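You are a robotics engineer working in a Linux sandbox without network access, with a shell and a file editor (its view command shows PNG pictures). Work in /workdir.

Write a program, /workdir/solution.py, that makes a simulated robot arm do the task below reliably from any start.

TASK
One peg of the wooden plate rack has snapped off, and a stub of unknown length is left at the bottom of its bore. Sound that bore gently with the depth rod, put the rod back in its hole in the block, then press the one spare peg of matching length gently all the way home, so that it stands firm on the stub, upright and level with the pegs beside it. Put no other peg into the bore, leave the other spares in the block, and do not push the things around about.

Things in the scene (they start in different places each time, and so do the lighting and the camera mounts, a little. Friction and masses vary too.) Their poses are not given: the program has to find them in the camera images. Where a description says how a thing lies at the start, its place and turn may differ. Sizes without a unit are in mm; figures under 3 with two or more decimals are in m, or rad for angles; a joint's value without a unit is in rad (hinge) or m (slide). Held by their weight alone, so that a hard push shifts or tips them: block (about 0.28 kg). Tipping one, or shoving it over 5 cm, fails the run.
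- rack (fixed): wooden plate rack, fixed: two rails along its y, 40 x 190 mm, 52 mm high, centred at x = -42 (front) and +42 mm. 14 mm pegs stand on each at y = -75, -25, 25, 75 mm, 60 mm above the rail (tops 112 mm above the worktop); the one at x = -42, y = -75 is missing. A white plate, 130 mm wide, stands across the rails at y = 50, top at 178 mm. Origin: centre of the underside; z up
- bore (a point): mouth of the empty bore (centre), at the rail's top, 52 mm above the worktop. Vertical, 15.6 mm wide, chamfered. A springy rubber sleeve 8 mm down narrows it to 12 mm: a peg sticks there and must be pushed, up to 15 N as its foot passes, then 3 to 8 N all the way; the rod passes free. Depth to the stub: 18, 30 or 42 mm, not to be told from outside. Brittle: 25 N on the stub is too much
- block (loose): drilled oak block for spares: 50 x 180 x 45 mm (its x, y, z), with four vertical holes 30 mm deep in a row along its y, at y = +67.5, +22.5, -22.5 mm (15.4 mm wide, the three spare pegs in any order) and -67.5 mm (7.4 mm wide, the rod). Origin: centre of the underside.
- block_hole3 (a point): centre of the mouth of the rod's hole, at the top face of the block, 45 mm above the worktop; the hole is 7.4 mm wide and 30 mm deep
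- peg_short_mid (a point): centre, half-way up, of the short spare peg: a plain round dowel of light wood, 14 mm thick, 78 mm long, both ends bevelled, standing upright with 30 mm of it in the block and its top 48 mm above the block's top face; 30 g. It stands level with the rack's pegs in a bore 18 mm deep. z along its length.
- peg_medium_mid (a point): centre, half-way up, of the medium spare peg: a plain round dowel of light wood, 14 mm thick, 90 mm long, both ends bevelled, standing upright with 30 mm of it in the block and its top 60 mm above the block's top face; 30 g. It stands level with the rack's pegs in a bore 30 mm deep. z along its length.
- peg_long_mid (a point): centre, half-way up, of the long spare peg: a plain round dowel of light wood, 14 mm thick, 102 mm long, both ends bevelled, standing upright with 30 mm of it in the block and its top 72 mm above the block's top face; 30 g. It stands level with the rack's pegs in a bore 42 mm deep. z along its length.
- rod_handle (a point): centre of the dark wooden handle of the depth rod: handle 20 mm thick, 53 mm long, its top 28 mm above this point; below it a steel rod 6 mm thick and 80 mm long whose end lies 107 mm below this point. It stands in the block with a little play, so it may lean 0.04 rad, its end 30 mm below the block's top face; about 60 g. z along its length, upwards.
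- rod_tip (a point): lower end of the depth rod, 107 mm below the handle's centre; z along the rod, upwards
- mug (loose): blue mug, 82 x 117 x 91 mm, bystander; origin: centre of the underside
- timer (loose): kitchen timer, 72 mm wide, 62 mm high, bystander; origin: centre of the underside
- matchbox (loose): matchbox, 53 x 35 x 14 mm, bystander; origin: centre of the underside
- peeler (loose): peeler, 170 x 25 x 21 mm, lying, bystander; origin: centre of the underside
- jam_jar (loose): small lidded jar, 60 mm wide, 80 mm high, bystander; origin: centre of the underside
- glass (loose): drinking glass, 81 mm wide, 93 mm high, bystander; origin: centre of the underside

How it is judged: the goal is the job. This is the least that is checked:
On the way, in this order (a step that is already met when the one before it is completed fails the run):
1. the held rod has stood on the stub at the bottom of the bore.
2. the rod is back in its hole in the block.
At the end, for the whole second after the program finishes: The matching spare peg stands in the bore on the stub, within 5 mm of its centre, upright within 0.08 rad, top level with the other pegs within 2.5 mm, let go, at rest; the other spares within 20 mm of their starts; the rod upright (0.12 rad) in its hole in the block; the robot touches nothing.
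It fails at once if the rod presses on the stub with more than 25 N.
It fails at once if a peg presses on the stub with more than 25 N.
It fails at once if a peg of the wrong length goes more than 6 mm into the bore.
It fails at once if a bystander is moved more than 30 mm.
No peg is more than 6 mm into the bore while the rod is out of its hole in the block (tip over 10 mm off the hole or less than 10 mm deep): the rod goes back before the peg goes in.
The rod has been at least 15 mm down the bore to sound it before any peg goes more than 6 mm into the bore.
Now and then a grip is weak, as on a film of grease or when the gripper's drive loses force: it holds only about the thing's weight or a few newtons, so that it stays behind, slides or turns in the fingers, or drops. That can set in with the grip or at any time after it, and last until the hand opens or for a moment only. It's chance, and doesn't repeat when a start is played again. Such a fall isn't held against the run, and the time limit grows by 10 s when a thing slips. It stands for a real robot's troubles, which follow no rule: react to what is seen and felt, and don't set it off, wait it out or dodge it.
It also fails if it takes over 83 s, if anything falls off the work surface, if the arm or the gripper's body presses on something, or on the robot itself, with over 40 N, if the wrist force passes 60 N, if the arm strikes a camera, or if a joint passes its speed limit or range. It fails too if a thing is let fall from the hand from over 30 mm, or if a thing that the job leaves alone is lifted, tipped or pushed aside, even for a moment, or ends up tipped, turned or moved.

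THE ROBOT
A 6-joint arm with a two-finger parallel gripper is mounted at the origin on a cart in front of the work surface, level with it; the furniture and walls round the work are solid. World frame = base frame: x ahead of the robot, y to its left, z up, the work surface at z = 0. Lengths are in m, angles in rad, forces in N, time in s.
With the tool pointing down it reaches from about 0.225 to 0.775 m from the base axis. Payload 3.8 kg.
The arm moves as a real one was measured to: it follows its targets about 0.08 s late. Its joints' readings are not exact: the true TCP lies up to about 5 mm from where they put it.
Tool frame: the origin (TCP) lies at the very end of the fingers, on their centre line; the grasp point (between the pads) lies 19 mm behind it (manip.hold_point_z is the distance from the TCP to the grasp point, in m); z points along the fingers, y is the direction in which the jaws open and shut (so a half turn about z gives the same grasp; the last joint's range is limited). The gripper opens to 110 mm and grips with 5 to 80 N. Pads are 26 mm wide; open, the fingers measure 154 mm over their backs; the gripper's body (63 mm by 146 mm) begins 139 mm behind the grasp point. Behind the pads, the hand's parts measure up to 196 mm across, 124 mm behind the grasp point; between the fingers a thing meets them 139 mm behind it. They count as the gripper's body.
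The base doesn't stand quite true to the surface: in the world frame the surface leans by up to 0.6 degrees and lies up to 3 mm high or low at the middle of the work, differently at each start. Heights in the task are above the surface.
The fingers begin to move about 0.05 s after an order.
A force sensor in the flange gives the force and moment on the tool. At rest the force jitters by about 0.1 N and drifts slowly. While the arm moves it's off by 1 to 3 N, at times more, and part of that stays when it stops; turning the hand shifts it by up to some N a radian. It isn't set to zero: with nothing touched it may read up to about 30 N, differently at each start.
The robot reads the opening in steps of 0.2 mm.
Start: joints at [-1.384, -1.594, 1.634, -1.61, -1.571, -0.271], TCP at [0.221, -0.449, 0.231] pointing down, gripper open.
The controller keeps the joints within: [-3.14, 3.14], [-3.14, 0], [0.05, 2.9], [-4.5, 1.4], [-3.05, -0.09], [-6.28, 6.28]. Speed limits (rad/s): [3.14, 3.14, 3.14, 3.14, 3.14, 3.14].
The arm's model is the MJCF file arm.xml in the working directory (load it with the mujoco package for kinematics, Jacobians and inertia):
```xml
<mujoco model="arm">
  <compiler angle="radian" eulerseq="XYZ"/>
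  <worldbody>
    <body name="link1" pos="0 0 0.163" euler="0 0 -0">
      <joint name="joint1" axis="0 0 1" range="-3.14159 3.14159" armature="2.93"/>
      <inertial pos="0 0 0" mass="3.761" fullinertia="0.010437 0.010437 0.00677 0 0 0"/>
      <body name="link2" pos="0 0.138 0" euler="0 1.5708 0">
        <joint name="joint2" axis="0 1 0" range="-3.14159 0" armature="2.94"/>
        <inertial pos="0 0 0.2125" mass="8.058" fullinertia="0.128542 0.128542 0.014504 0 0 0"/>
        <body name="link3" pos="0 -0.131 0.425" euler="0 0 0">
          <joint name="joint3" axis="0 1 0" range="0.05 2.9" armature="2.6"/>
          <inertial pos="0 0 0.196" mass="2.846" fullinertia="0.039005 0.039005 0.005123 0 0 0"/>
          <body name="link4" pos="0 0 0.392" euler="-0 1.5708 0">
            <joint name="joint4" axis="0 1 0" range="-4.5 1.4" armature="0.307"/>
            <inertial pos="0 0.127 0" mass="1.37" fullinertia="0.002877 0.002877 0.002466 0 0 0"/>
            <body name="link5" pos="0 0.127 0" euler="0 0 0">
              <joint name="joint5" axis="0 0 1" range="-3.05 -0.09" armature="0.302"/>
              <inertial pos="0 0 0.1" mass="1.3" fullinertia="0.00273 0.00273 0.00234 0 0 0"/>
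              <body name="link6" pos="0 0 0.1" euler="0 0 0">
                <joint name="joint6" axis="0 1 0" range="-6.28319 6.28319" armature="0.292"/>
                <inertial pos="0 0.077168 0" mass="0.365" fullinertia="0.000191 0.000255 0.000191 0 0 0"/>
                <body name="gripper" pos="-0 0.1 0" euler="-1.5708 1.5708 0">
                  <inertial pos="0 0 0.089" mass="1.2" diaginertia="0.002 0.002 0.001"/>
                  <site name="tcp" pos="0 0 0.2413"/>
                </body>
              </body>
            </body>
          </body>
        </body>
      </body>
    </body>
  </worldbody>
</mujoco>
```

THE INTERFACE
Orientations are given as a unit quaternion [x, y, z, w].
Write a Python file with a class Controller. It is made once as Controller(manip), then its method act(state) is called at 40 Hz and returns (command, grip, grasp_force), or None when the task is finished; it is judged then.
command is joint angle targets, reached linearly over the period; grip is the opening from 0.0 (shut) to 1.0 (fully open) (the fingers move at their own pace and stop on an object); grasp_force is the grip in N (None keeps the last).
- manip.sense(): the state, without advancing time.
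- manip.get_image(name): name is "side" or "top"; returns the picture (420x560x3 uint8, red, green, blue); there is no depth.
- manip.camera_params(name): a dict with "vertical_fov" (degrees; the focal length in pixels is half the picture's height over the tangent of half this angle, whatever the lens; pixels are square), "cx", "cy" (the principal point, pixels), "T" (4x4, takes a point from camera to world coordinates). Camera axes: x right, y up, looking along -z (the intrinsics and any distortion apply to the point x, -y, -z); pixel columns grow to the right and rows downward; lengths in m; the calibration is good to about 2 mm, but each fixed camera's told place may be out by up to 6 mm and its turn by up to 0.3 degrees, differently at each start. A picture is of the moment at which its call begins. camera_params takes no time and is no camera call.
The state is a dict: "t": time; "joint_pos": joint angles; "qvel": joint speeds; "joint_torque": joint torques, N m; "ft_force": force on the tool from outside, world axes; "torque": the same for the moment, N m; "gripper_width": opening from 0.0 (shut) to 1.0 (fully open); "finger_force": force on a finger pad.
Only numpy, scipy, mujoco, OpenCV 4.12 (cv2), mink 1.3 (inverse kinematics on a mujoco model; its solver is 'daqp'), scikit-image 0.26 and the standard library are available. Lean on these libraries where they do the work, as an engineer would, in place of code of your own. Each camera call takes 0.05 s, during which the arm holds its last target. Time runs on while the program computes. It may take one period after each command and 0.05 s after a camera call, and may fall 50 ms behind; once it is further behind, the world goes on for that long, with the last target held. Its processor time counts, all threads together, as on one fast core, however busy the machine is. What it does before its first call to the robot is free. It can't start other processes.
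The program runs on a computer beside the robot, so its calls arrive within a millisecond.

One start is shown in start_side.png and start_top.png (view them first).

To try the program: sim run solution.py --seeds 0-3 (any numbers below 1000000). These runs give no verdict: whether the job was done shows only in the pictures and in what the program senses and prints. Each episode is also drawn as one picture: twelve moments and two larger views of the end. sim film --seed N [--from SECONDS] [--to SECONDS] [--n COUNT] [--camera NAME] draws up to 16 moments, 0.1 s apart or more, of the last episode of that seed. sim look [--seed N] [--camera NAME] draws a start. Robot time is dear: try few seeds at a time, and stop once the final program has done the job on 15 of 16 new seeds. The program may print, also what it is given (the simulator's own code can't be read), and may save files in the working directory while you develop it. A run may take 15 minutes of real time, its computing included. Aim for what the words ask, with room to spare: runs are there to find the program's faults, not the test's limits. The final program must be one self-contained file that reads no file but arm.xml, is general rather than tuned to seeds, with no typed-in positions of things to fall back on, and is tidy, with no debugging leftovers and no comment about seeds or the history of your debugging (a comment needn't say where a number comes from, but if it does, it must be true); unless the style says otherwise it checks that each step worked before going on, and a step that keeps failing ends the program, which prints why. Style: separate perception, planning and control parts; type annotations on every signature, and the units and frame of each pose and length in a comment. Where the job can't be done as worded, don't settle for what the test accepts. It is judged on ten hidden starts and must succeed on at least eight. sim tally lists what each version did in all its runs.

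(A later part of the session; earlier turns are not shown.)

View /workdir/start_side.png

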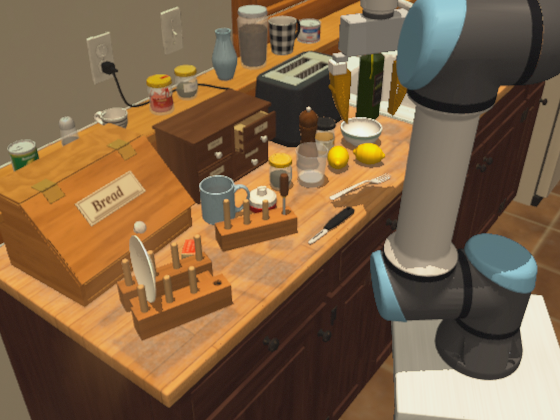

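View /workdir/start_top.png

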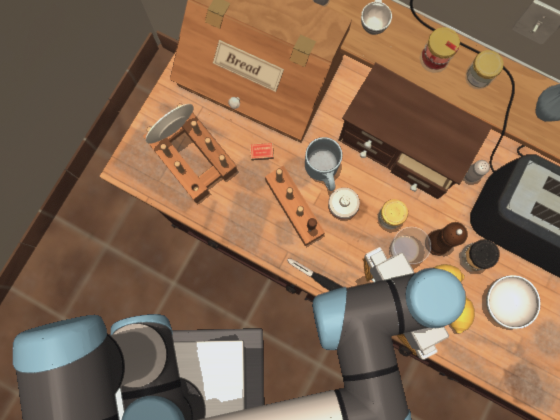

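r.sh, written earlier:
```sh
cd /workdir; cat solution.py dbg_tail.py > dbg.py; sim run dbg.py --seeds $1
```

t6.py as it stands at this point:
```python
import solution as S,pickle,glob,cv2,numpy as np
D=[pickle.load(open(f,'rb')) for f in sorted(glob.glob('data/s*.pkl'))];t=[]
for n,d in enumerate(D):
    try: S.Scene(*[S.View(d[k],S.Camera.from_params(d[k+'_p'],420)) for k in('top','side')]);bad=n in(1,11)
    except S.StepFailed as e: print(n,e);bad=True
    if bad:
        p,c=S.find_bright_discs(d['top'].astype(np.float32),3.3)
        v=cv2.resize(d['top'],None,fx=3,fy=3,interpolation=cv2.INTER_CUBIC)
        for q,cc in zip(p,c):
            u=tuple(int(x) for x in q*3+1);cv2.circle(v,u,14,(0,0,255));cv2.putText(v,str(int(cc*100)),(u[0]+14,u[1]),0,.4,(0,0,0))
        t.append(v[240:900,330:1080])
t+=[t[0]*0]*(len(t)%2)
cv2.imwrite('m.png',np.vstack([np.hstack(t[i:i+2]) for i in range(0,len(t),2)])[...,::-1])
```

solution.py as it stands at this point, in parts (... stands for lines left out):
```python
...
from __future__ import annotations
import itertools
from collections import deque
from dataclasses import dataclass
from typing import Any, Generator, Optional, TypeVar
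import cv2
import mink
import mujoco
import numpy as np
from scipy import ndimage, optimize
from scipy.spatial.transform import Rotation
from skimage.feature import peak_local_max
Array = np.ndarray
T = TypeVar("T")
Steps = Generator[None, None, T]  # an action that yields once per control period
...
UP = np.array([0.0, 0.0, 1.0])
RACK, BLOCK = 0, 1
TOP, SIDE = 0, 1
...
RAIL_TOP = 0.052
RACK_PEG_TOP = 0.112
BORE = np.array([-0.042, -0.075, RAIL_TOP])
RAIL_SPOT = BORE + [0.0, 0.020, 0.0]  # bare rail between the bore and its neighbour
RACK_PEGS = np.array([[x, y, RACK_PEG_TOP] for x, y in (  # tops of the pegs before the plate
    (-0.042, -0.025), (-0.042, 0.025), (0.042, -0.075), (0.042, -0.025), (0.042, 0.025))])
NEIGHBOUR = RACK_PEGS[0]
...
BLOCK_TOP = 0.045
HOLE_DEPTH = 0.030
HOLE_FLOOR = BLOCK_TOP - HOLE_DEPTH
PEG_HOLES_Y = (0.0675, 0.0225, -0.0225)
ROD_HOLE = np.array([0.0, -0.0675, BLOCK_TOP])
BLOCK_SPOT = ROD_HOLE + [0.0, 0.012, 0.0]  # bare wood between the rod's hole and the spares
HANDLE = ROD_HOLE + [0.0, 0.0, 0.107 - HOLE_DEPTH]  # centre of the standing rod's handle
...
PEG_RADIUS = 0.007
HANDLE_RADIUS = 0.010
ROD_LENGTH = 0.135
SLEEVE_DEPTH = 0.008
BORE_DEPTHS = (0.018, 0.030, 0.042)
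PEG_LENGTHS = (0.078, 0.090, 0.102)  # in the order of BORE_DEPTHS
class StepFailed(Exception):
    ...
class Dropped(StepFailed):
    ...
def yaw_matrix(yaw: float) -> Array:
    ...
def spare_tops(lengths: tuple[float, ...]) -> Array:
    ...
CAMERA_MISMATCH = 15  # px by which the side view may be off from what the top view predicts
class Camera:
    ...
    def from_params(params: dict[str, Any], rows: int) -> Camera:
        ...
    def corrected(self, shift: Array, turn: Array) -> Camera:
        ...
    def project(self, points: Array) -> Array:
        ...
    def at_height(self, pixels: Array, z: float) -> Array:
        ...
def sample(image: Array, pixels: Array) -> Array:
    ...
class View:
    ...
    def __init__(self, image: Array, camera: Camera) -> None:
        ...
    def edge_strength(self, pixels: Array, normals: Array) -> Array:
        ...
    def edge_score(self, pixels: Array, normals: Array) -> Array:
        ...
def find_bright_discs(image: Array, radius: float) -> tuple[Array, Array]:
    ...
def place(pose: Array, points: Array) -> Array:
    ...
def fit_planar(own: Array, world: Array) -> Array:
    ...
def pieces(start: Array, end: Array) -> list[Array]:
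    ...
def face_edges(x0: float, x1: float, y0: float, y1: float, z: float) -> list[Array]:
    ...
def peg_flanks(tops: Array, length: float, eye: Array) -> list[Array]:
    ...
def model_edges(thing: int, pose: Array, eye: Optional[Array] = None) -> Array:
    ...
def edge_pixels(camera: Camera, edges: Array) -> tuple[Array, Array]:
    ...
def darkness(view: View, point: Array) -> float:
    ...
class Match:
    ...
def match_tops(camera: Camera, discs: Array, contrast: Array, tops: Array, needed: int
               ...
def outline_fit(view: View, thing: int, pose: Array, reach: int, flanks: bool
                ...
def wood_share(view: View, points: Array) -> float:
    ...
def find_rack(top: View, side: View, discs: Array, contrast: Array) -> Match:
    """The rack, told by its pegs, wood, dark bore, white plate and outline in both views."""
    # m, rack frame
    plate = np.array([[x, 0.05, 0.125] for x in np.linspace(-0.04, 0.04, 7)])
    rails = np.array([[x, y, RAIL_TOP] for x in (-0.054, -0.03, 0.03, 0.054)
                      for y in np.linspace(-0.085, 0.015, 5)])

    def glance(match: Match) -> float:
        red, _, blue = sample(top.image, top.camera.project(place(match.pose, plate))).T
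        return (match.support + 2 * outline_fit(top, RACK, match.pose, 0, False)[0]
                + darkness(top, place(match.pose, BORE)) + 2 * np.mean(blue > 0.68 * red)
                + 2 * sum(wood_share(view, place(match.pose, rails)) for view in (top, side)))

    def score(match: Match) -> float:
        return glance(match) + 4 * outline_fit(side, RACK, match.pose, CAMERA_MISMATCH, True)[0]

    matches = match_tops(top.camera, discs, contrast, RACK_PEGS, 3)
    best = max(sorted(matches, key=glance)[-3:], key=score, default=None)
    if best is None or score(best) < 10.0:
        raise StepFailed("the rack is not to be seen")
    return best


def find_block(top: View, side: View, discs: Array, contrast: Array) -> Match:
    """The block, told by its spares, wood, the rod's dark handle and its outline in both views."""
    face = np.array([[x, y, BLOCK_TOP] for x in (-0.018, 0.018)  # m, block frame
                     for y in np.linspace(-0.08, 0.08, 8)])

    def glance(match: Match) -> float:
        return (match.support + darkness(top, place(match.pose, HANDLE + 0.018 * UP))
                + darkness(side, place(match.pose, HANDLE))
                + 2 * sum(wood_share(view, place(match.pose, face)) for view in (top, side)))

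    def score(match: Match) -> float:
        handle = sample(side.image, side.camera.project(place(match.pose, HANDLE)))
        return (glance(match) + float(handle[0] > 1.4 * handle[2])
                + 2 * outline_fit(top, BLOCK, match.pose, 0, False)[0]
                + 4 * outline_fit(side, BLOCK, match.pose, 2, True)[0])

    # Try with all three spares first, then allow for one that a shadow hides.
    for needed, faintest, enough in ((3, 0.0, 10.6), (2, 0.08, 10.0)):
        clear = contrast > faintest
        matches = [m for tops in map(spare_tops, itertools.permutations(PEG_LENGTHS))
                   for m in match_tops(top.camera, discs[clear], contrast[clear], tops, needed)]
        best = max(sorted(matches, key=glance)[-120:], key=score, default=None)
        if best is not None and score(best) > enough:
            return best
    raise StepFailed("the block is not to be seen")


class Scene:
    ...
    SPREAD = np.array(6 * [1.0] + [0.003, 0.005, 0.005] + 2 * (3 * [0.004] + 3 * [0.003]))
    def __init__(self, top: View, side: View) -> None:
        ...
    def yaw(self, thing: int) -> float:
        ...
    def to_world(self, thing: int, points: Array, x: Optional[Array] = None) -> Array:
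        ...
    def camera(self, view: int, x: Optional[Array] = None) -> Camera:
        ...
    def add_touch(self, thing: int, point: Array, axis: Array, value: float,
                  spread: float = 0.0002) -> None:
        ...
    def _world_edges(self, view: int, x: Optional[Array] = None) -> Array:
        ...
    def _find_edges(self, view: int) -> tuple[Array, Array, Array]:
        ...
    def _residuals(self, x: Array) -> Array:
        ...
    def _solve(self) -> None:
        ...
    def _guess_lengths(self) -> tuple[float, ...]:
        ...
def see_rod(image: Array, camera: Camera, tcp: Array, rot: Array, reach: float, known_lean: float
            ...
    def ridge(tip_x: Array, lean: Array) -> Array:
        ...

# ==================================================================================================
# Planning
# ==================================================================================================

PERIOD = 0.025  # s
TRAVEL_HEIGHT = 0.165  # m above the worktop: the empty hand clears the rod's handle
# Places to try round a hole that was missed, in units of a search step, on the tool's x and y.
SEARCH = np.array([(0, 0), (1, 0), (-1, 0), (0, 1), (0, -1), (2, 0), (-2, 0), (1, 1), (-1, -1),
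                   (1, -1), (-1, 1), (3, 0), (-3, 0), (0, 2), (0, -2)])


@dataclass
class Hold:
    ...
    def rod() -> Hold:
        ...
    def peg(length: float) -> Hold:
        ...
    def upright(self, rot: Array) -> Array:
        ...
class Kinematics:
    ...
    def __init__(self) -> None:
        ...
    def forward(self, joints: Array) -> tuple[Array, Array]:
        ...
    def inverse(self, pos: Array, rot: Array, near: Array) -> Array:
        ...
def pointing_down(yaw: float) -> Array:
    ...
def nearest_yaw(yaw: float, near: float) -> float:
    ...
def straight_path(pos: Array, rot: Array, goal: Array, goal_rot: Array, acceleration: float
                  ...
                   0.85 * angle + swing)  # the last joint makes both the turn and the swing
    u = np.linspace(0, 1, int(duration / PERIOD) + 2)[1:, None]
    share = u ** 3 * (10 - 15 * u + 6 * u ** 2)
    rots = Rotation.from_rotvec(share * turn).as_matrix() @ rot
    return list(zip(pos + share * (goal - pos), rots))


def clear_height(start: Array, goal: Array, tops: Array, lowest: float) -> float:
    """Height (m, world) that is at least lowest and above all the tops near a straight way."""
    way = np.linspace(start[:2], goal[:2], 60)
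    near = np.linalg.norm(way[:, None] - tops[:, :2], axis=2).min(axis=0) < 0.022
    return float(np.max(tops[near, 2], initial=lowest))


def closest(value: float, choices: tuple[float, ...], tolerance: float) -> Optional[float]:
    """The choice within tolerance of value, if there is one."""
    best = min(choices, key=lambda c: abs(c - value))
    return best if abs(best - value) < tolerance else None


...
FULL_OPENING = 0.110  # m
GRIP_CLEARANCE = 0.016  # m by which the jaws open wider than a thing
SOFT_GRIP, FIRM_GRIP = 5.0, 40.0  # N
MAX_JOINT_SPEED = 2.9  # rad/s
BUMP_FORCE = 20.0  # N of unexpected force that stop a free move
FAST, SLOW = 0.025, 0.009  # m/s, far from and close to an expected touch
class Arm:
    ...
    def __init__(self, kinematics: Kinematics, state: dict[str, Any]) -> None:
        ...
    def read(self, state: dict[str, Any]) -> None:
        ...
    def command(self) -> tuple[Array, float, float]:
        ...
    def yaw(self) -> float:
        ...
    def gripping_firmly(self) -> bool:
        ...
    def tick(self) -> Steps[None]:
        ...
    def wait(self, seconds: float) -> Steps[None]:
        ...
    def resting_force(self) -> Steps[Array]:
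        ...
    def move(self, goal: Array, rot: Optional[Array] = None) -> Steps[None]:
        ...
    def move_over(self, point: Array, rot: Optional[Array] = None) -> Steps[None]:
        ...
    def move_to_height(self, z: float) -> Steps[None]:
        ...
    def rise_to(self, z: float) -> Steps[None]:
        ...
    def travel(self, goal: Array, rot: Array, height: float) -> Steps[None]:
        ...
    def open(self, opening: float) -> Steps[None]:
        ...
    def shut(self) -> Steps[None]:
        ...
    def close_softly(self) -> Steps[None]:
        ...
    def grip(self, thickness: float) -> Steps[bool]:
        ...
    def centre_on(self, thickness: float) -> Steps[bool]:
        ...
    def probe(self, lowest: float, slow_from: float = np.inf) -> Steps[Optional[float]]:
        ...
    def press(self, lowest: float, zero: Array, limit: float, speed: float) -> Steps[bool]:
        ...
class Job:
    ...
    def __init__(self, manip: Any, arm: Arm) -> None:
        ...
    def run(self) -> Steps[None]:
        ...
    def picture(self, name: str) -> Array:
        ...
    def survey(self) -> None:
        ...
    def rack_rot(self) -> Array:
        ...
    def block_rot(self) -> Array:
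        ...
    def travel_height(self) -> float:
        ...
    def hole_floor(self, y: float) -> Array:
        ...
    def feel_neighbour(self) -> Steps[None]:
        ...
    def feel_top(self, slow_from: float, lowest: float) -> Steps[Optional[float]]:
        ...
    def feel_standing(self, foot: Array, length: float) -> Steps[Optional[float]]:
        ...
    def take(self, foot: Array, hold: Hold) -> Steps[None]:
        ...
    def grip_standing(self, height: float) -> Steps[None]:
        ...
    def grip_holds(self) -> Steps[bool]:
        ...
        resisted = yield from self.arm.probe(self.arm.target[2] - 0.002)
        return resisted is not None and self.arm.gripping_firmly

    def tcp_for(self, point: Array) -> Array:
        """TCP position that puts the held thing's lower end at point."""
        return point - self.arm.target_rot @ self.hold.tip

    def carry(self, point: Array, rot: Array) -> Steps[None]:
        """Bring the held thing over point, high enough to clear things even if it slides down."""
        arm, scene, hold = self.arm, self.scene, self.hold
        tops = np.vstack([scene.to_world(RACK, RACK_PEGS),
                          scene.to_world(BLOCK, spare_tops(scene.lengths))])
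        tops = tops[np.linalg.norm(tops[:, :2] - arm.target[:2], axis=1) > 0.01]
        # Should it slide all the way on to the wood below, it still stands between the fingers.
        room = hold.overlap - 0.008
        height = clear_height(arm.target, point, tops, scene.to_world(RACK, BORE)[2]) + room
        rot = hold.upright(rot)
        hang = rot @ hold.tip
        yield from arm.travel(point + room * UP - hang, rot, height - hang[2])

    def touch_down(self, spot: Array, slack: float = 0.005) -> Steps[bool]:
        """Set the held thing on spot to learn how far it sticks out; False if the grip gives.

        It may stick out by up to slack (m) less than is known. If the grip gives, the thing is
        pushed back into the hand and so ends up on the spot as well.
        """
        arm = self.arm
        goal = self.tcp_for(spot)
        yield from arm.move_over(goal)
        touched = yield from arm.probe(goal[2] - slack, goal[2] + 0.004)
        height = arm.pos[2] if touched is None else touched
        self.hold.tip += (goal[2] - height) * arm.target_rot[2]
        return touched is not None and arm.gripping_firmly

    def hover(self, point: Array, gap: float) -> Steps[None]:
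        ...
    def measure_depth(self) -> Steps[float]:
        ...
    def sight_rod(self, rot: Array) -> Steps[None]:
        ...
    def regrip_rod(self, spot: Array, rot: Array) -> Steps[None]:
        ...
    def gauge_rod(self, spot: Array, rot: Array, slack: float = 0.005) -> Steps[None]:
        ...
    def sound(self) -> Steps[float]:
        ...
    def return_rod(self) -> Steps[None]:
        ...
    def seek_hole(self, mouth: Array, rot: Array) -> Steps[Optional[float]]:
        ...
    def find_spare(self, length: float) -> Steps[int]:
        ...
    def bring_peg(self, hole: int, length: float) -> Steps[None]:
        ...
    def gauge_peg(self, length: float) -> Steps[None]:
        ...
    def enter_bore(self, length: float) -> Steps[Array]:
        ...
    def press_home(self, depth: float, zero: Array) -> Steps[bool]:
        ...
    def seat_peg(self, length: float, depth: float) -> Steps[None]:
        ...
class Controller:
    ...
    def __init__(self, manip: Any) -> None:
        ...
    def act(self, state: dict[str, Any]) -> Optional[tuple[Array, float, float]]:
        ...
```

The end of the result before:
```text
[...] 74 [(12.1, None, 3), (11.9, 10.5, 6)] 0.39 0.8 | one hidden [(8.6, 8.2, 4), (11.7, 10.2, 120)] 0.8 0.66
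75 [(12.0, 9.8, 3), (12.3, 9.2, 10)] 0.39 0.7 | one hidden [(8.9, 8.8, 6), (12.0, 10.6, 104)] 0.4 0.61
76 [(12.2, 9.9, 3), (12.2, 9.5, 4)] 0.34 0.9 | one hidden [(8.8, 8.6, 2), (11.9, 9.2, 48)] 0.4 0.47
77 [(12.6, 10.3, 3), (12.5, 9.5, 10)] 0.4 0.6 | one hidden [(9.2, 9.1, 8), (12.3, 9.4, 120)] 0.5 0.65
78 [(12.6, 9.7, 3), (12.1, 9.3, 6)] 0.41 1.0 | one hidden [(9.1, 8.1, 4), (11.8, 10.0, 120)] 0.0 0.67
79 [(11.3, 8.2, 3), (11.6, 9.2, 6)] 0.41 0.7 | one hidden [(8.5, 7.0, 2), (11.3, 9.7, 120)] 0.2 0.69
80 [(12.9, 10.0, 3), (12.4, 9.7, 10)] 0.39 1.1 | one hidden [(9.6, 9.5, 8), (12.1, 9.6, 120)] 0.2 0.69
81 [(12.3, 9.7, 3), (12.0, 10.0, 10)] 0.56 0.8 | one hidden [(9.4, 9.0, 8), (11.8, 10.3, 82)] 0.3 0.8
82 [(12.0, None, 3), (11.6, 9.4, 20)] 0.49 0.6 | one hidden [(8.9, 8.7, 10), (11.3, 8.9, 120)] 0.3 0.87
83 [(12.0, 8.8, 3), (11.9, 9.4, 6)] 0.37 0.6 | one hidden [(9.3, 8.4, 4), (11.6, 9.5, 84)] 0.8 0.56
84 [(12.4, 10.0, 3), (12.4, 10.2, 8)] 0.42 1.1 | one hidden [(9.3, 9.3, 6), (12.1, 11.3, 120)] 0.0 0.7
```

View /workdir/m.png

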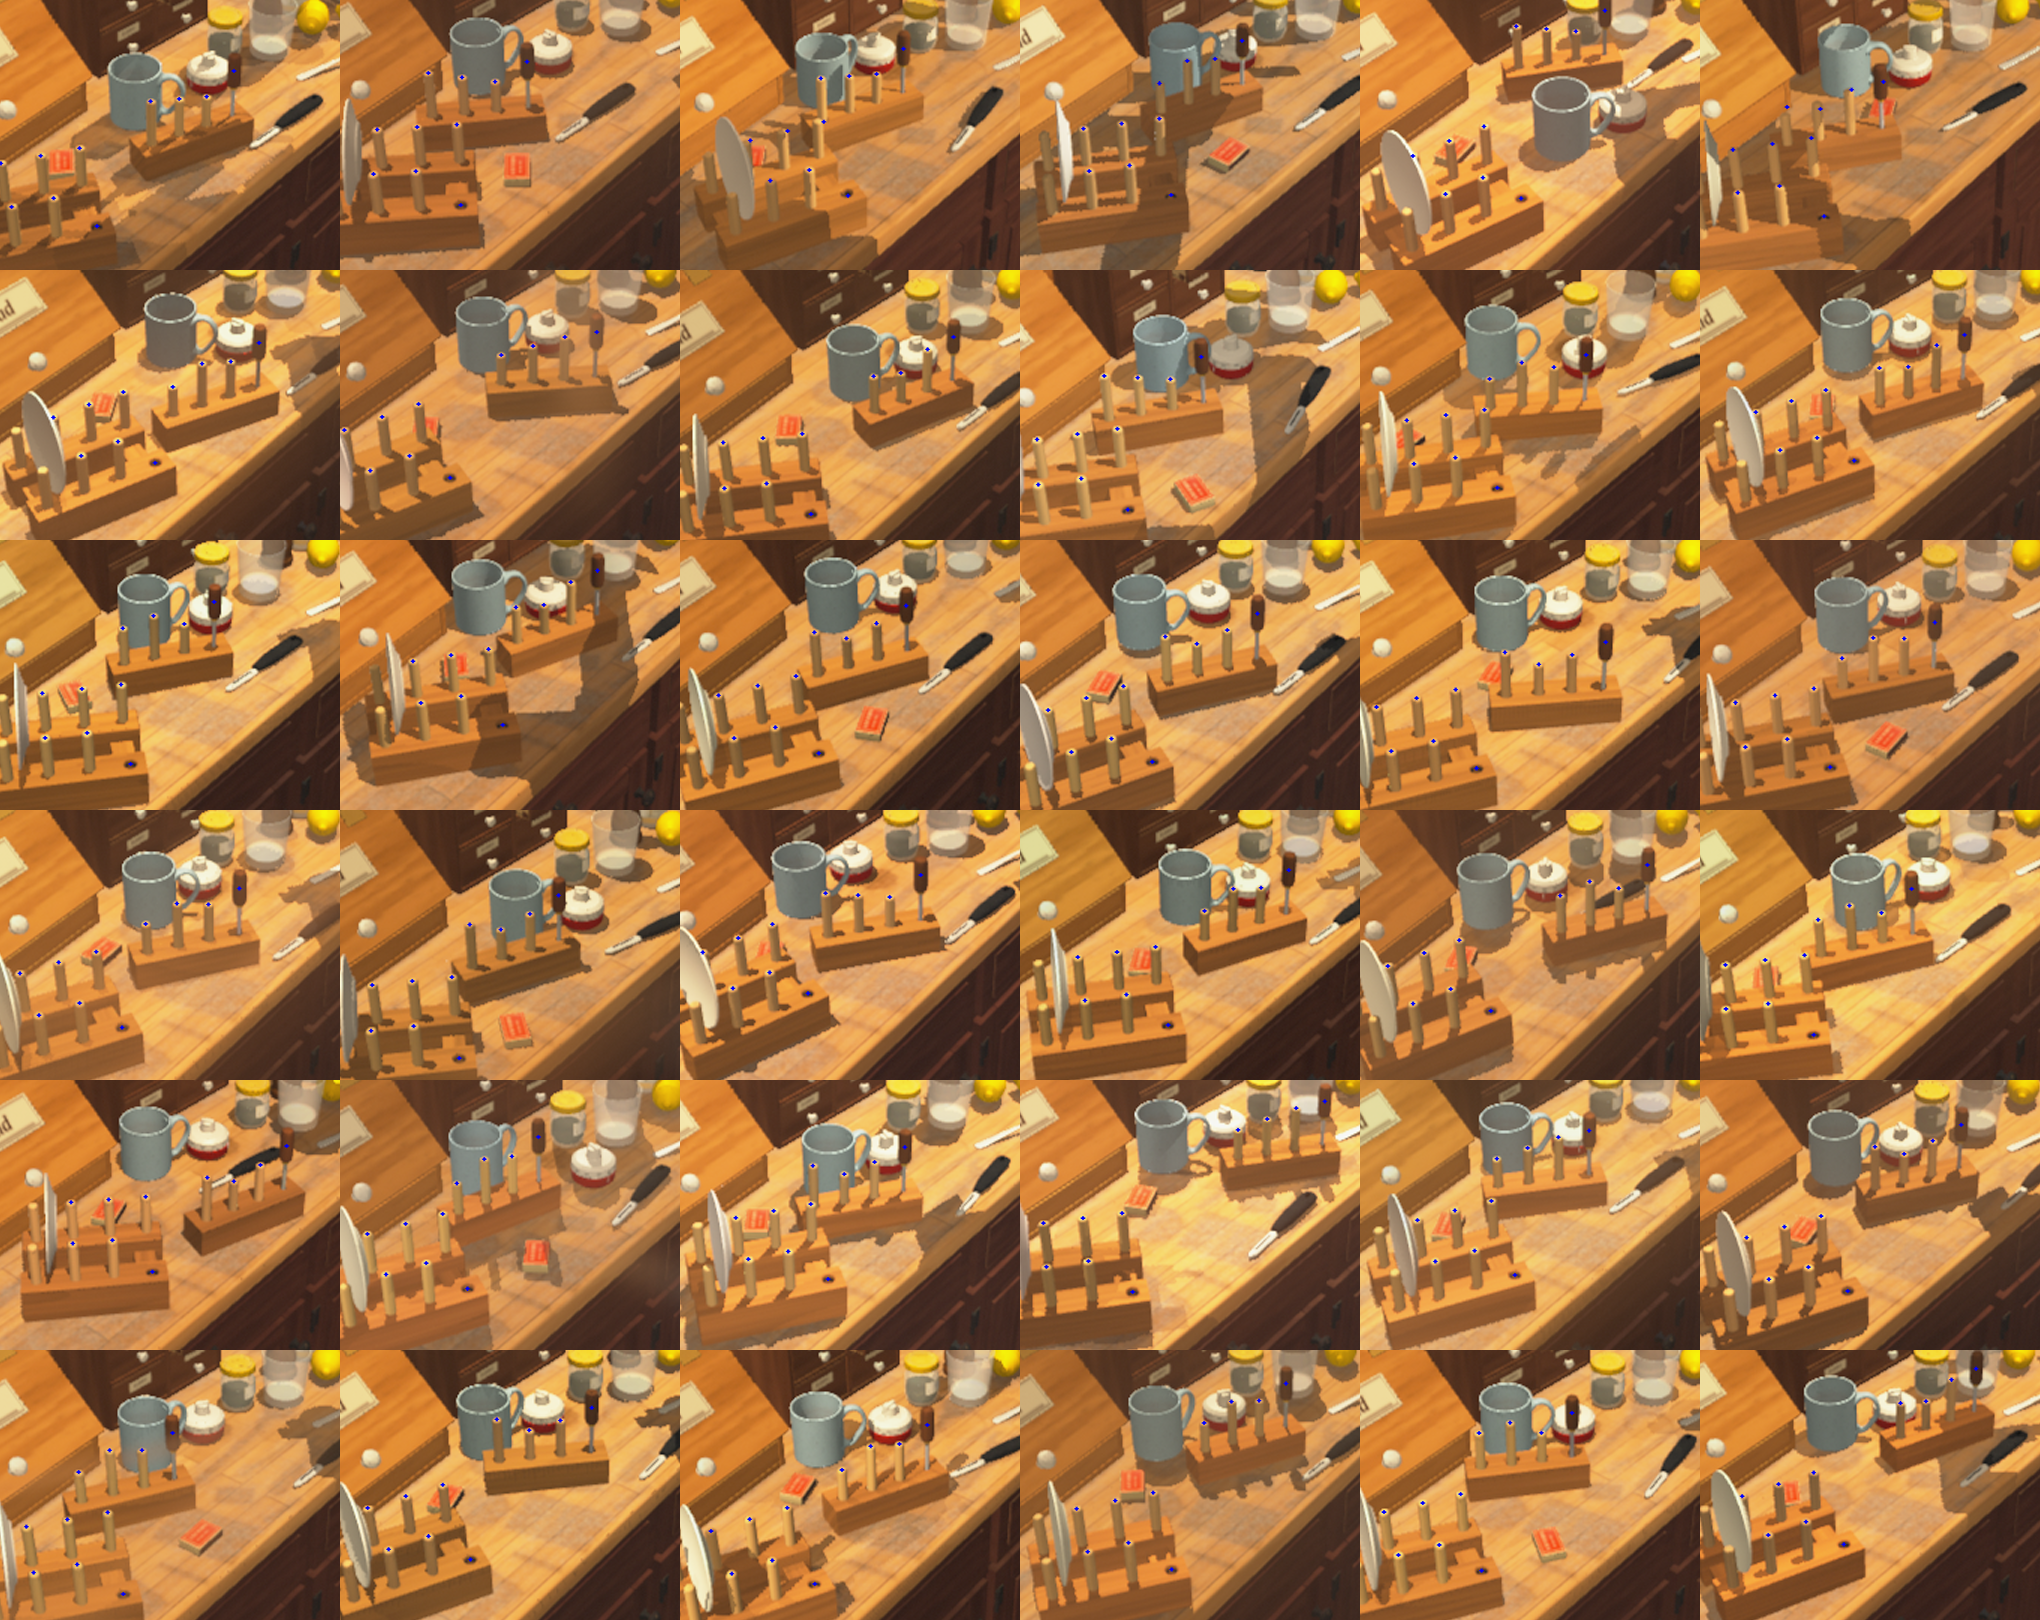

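```bash
cd /workdir; cat > t9.py <<'E'
import solution as S,pickle,glob,numpy as np
np.set_printoptions(precision=2,suppress=True,linewidth=200)
fs=sorted(glob.glob('data/s*.pkl'))
for n in (0,9,11,13,36,38):
    d=pickle.load(open(fs[n],'rb'));V=[S.View(d[k],S.Camera.from_params(d[k+'_p'],420)) for k in('top','side')];s=S.Scene(*V)
    P=np.vstack([s.to_world(0,np.array([[x,y,.052] for x in(-.054,-.03,.03,.054) for y in np.linspace(-.085,.015,5)])),s.to_world(1,np.array([[x,y,.045] for x in(-.018,.018) for y in np.linspace(-.08,.08,8)]))])
    for v in(0,1):
        r,g,b=S.sample(V[v].image,s.camera(v).project(P)).T
        print(n,v,np.percentile(r,[5,50]),np.percentile(g/r,[5,50,95]),np.percentile(b/r,[5,50,95]))
E
python t9.py; python - <<'E'
s=open('/workdir/solution.py').read()
def rep(a,b,n=1):
    global s
    assert s.count(a)==n,(a,s.count(a)); s=s.replace(a,b)
def between(a,b,new):
    global s
    i=s.index(a);j=s.index(b,i) if b else len(s); s=s[:i]+new+s[j:]
between("def clear_height","def closest","")
between("    def carry(","    def touch_down",'''    def carry(self, point: Array, rot: Array) -> Steps[None]:
        """Bring the held thing over point, high enough to clear things even if it slides down."""
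        hold = self.hold
        # Should it slide all the way on to point, it still stands between the fingers.
        room = hold.overlap - 0.008
        height = self.scene.to_world(BLOCK, TALLEST * UP)[2] + room
        rot = hold.upright(rot)
        hang = rot @ hold.tip
        yield from self.arm.travel(point + room * UP - hang, rot, height - hang[2])

''')
rep("# Places to try","TALLEST = HOLE_FLOOR + max(PEG_LENGTHS)  # m above the worktop: no other peg or bystander is taller\n# Places to try")
open('/workdir/solution.py','w').write(s)
E
for s in $(seq 200 235); do sim look --seed $s --camera top; done > looks.txt; python - <<'E'
import cv2,pickle,glob,numpy as np
fs=sorted(glob.glob('/workdir/data/s*.pkl'));OLD=open('/workdir/before.txt').read().split()
NEW=[i for i,f in enumerate(fs) if f[9:] not in OLD]
L=[cv2.imread(l.split()[-1])[...,::-1].astype(float) for l in open('/workdir/looks.txt')]
for n in (NEW[4],9,13,39):
    d=pickle.load(open(fs[n],'rb'));e=[abs(x-d['top']).mean() for x in L];print(n,200+np.argmin(e),min(e))
E
```

```text
0 0 [137.2  212.07] [0.61 0.62 0.63] [0.39 0.39 0.41]
0 1 [157.28 232.29] [0.59 0.61 0.65] [0.25 0.26 0.33]
9 0 [148.83 210.74] [0.65 0.66 0.68] [0.41 0.42 0.44]
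9 1 [138.07 209.96] [0.6  0.62 0.73] [0.24 0.25 0.39]
11 0 [115.03 125.97] [0.63 0.65 0.67] [0.42 0.45 0.46]
11 1 [110.06 140.56] [0.61 0.64 0.76] [0.29 0.35 0.47]
13 0 [132.49 143.7 ] [0.64 0.65 0.66] [0.41 0.43 0.44]
13 1 [122.98 133.15] [0.6  0.62 0.63] [0.27 0.31 0.33]
36 0 [123.72 192.59] [0.63 0.64 0.67] [0.41 0.41 0.45]
36 1 [117.43 197.08] [0.58 0.6  0.75] [0.26 0.31 0.41]
38 0 [182.05 210.59] [0.64 0.65 0.69] [0.4  0.41 0.43]
38 1 [151.24 178.7 ] [0.6  0.61 0.63] [0.24 0.25 0.28]
12 230 0.3945039682539683
9 233 22.192641723356008
13 205 0.39958333333333335
39 228 0.393765589569161
```

```bash
cd /workdir; cat > t9.py <<'E'
import solution as S,pickle,glob,numpy as np
np.set_printoptions(precision=2,suppress=True,linewidth=200)
fs=sorted(glob.glob('data/s*.pkl'));o=[]
for n,f in enumerate(fs):
    d=pickle.load(open(f,'rb'));V=[S.View(d[k],S.Camera.from_params(d[k+'_p'],420)) for k in('top','side')];s=S.Scene(*V)
    r,g,b=S.sample(V[0].image,s.camera(0).project(s.to_world(0,np.array([[x,.05,.125] for x in np.linspace(-.04,.04,7)])))).T
    o.append((np.median(b/r).round(2),n))
print(sorted(o)[:8])
E
python t9.py; sed -i 's/blue > 0.68 \* red/blue > 0.58 * red/; s/score(best) < 10.0/score(best) < 9.5/; s/(2, 0.08, 10.0)/(2, 0.08, 9.7)/' solution.py;  OMP_NUM_THREADS=1 python t5.py | cut -d'|' -f1 | awk '{print}' | sed 's/[][(),]//g' | awk '{print $2-$3, $5-$6, $0}' | sort -n | (head -4; echo; cat | sort -k2 -n | head -5)
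```

```bash
cd /workdir; for s in 111 230 205; do sim run solution.py --seeds $s & done; wait
```

```text
[(np.float32(0.73), 17), (np.float32(0.73), 19), (np.float32(0.73), 32), (np.float32(0.73), 41), (np.float32(0.74), 6), (np.float32(0.74), 7), (np.float32(0.74), 57), (np.float32(0.75), 26)]
1.9 3 43 12.4 10.5 3 12.7 9.7 6 0.45 0.9 
2 2.4 16 12.1 10.1 3 11.7 9.3 6 0.5 1.2 
2 2.7 10 12.3 10.3 3 12.4 9.7 14 0.45 0.8 
2 2.7 33 12.3 10.3 3 12.3 9.6 12 0.42 0.9
```

```text
seed 230: ran (52.8 s, 0.38 s of it while the program computed)
  peaks (forces smoothed over 0.04 s; joint_speed as a share of its limit): {'wrist_N': 12.14, 'joint_speed': 0.69}
  printed:
    Done: the bore is 30 mm deep, and the 90 mm peg stands level with its neighbour.
seed 230 drawn, picture: /workdir/pics/film_118_230.png
1 run
seed 205: ran (61.62 s, 0.59 s of it while the program computed)
  peaks (forces smoothed over 0.04 s; joint_speed as a share of its limit): {'wrist_N': 11.81, 'joint_speed': 0.69}
  printed:
    Done: the bore is 18 mm deep, and the 78 mm peg stands level with its neighbour.
seed 111: ran (61.88 s, 0.3 s of it while the program computed)
  peaks (forces smoothed over 0.04 s; joint_speed as a share of its limit): {'wrist_N': 13.04, 'joint_speed': 0.69}
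  printed:
    Done: the bore is 42 mm deep, and the 102 mm peg stands level with its neighbour.
seed 205 drawn, picture: /workdir/pics/film_119_205.png
1 run
seed 111 drawn, picture: /workdir/pics/film_117_111.png
1 run
```

```bash
cd /workdir; sed -i 's/blue > 0.58 \* red/blue > 0.65 * red/' solution.py; sh r.sh 205 & sleep 2; sim run dbg.py --seeds 111; wait; for f in $(ls -t data/r_*.txt | head -2); do echo == $f; grep -E 'centre_on|see_rod|touch_down\(|press\(|seek|raised|feel_standing\(|sound\(' $f | cut -c1-170; done
```

```text
seed 205: ran (61.75 s, 0.65 s of it while the program computed)
  peaks (forces smoothed over 0.04 s; joint_speed as a share of its limit): {'wrist_N': 11.53, 'joint_speed': 0.69}
  printed:
    key 570_188
    Done: the bore is 18 mm deep, and the 78 mm peg stands level with its neighbour.
    spare shift px [np.float64(15.2), np.float64(1.35), np.float64(3.15)]
seed 205 drawn, picture: /workdir/pics/film_120_205.png
1 run
seed 111: ran (78.11 s, 0.46 s of it while the program computed)
  peaks (forces smoothed over 0.04 s; joint_speed as a share of its limit): {'wrist_N': 12.12, 'joint_speed': 0.69}
  printed:
    key 536_265
    The grip does not hold; gripping again.
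    Done: the bore is 42 mm deep, and the 102 mm peg stands level with its neighbour.
    spare shift px [np.float64(22.21), np.float64(0.02), np.float64(0.04)]
seed 111 drawn, picture: /workdir/pics/film_121_111.png
1 run
== data/r_536_265.txt
2.7-4.1 feel_neighbour/centre_on(14.0) -> True d=[0.   1.22 0.  ] w=11.7 tip=
5.7-7.3 feel_neighbour/centre_on(14.0) -> True d=[ 0.   -6.28 -0.  ] w=11.7 tip=
17.0-19.1 measure_depth/sound/gauge_rod/touch_down([472.07 -45.21  50.4 ],5.0) -> True d=[ 0.    0.   35.42] w=15.6 tip=[-0.   -0.   91.98] lean 0.00
   see_rod (-0.04, -0.0)
25.8-26.9 measure_depth/sound/gauge_rod/touch_down([472.07 -45.21  50.4 ],5.0) -> True d=[20.   -0.02  5.47] w=15.6 tip=[-0.04 -0.   91.94] lean 0.00
13.9-26.9 measure_depth/sound() -> 42.0 d=[ 182.35 -189.66  -36.13] w=15.6 tip=[-0.04 -0.   91.94] lean 0.00
29.9-32.0 measure_depth/return_rod/gauge_rod/touch_down([ 430.94 -295.57   44.33],5.0) -> True d=[ 0.    0.   35.46] w=15.6 tip=[-0.04 -0.   91.88] lean 0.00
   see_rod (-0.88, -0.017)
32.9-33.9 measure_depth/return_rod/seek_hole/probe(130.2) -> None d=[0. 0. 8.] w=15.6 tip=
33.9-35.5 measure_depth/return_rod/seek_hole/probe(103.2,111.2) -> 106.2 d=[ 0.    0.   24.44] w=15.6 tip=
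32.6-35.5 measure_depth/return_rod/seek_hole([ 421.76 -303.31   44.35],.) -> 106.2 d=[ 0.84  0.   35.44] w=15.6 tip=[-0.88 -0.   91.88] lean 0.00
35.8-38.5 find_spare/feel_standing([ 524.97 -216.38   14.09],102.0) -> 115.5 d=[134.06   0.1  -14.02] w=0.4 tip=[-0.88 -0.   91.88] lean 0.00
42.9-44.7 bring_peg/gauge_peg/touch_down([472.03 -45.06  50.34]) -> True d=[ 0.    0.   27.48] w=8.9 tip=[-0.   -0.   66.92] lean 0.00
45.5-46.3 seat_peg/enter_bore/press(112.3,.,7.0,9.0) -> False d=[-0.03 -0.06  3.09] w=8.9 tip=
46.6-48.2 seat_peg/enter_bore/gauge_peg/touch_down([472.03 -45.06  50.34]) -> True d=[20.03  0.03 16.26] w=8.9 tip=[-0.   -0.   66.95] lean 0.00
49.0-49.9 seat_peg/enter_bore/press(112.3,.,7.0,9.0) -> False d=[-0.04 -0.11  3.01] w=8.9 tip=
50.4-51.2 seat_peg/enter_bore/press(112.3,.,7.0,9.0) -> False d=[-0.    0.    2.98] w=8.9 tip=
51.7-52.5 seat_peg/enter_bore/press(112.3,.,7.0,9.0) -> False d=[-0.   -0.07  3.02] w=8.9 tip=
53.0-54.1 seat_peg/enter_bore/press(112.3,.,7.0,9.0) -> False d=[-0.   -0.01  3.52] w=8.9 tip=
54.6-55.5 seat_peg/enter_bore/press(112.3,.,7.0,9.0) -> False d=[ 0.02 -0.12  3.01] w=8.9 tip=
56.0-56.8 seat_peg/enter_bore/press(112.3,.,7.0,9.0) -> False d=[-0.01 -0.06  3.04] w=8.9 tip=
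57.4-58.2 seat_peg/enter_bore/press(112.3,.,7.0,9.0) -> False d=[-0.03 -0.08  3.  ] w=8.9 tip=
58.8-59.7 seat_peg/enter_bore/press(112.3,.,7.0,9.0) -> False d=[-0.01 -0.01  3.14] w=8.9 tip=
60.3-61.1 seat_peg/enter_bore/press(112.3,.,7.0,9.0) -> False d=[ 0.   -0.03  2.89] w=8.9 tip=
61.6-62.4 seat_peg/enter_bore/press(112.3,.,7.0,9.0) -> False d=[-0.   -0.08  3.04] w=8.9 tip=
63.0-64.0 seat_peg/enter_bore/press(112.3,.,7.0,9.0) -> False d=[ 0.02 -0.08  3.32] w=8.9 tip=
64.6-65.4 seat_peg/enter_bore/press(112.3,.,7.0,9.0) -> False d=[ 0.   -0.1   2.94] w=8.9 tip=
66.0-66.8 seat_peg/enter_bore/press(112.3,.,7.0,9.0) -> False d=[ 0.04 -0.07  2.87] w=8.9 tip=
67.5-69.0 seat_peg/enter_bore/press(112.3,.,7.0,9.0) -> True d=[0.03 0.05 7.89] w=8.9 tip=
69.0-70.0 seat_peg/press_home/press(104.3,.,19.0,9.0) -> True d=[0.06 0.1  8.74] w=8.9 tip=
70.0-73.4 seat_peg/press_home/press(77.3,.,16.0,9.0) -> True d=[-0.11  0.12 26.82] w=8.9 tip=
73.4-74.3 seat_peg/press_home/press(73.3,.,13.0,3.0) -> False d=[-0.11 -0.16  2.  ] w=8.9 tip=
== data/r_570_188.txt
3.1-4.4 feel_neighbour/centre_on(14.0) -> True d=[ 0.   -0.28  0.  ] w=11.7 tip=
6.0-7.3 feel_neighbour/centre_on(14.0) -> True d=[-0.   -1.77 -0.  ] w=11.7 tip=
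15.6-17.6 measure_depth/sound/gauge_rod/touch_down([508.05  -5.46  49.85],5.0) -> True d=[ 0.   -0.   34.79] w=16.9 tip=[ 0.   -0.   92.61] lean 0.00
   see_rod (-3.68, -0.024)
21.5-22.6 measure_depth/sound/gauge_rod/touch_down([508.05  -5.46  49.85],5.0) -> True d=[-20.    -0.     5.47] w=16.9 tip=[-3.68 -0.   92.54] lean 0.00
12.6-22.6 measure_depth/sound() -> 18.0 d=[-129.39  172.51  -37.4 ] w=16.9 tip=[-3.68 -0.   92.54] lean 0.00
25.5-27.7 measure_depth/return_rod/gauge_rod/touch_down([ 456.13 -209.42   43.13],5.0) -> True d=[ 0.  -0.  36.1] w=16.9 tip=[-3.68  0.   91.84] lean 0.00
   see_rod (-3.95, -0.024)
28.5-29.0 measure_depth/return_rod/seek_hole/probe(129.0) -> 135.0 d=[ 0.   -0.    2.37] w=16.9 tip=
29.3-29.7 measure_depth/return_rod/seek_hole/probe(129.0) -> 135.0 d=[ 0.   -0.    2.37] w=16.9 tip=
30.0-30.5 measure_depth/return_rod/seek_hole/probe(129.0) -> 135.0 d=[ 0.   -0.    2.37] w=16.9 tip=
30.8-31.2 measure_depth/return_rod/seek_hole/probe(129.0) -> 135.0 d=[ 0.   -0.    2.36] w=16.9 tip=
31.5-32.0 measure_depth/return_rod/seek_hole/probe(129.0) -> 135.0 d=[ 0.   -0.    2.37] w=16.9 tip=
32.3-32.7 measure_depth/return_rod/seek_hole/probe(129.0) -> 135.0 d=[ 0.   -0.    2.36] w=16.9 tip=
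33.1-34.1 measure_depth/return_rod/seek_hole/probe(129.0) -> None d=[ 0. -0.  8.] w=16.9 tip=
34.1-35.7 measure_depth/return_rod/seek_hole/probe(102.0,110.0) -> 105.0 d=[ 0.   -0.   24.41] w=16.9 tip=
28.3-35.7 measure_depth/return_rod/seek_hole([ 445.03 -213.97   43.14],.) -> 105.0 d=[-1.93 -0.   35.41] w=16.9 tip=[-3.95  0.   91.84] lean 0.00
36.0-38.7 find_spare/feel_standing([ 528.32 -179.91   13.11],78.0) -> None d=[-91.74  -0.05  -2.19] w=0.4 tip=[-3.95  0.   91.84] lean 0.00
38.7-42.1 find_spare/feel_standing([ 569.97 -162.86   13.1 ],78.0) -> 90.3 d=[-45.    -0.    12.14] w=0.4 tip=[-3.95  0.   91.84] lean 0.00
46.5-48.3 bring_peg/gauge_peg/touch_down([508.    -5.23  49.78]) -> True d=[ 0.   -0.   27.48] w=10.8 tip=[-0.    0.   42.92] lean 0.00
49.0-50.1 seat_peg/enter_bore/press(87.7,.,7.0,9.0) -> False d=[0.16 0.07 3.57] w=10.8 tip=
50.5-52.0 seat_peg/enter_bore/gauge_peg/touch_down([508.    -5.23  49.78]) -> True d=[-20.16  -0.07  15.66] w=10.8 tip=[-0.    0.   42.97] lean 0.00
52.8-53.9 seat_peg/enter_bore/press(87.7,.,7.0,9.0) -> False d=[0.06 0.05 3.65] w=10.8 tip=
54.4-55.9 seat_peg/enter_bore/press(87.7,.,7.0,9.0) -> True d=[ 0.03 -0.06  7.91] w=10.8 tip=
55.9-56.9 seat_peg/press_home/press(79.7,.,19.0,9.0) -> True d=[0.34 0.05 8.55] w=10.8 tip=
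56.9-57.2 seat_peg/press_home/press(76.7,.,16.0,9.0) -> True d=[ 0.17 -0.01  3.05] w=10.8 tip=
57.2-58.0 seat_peg/press_home/press(72.7,.,13.0,3.0) -> False d=[0.23 0.08 1.79] w=10.8 tip=
```

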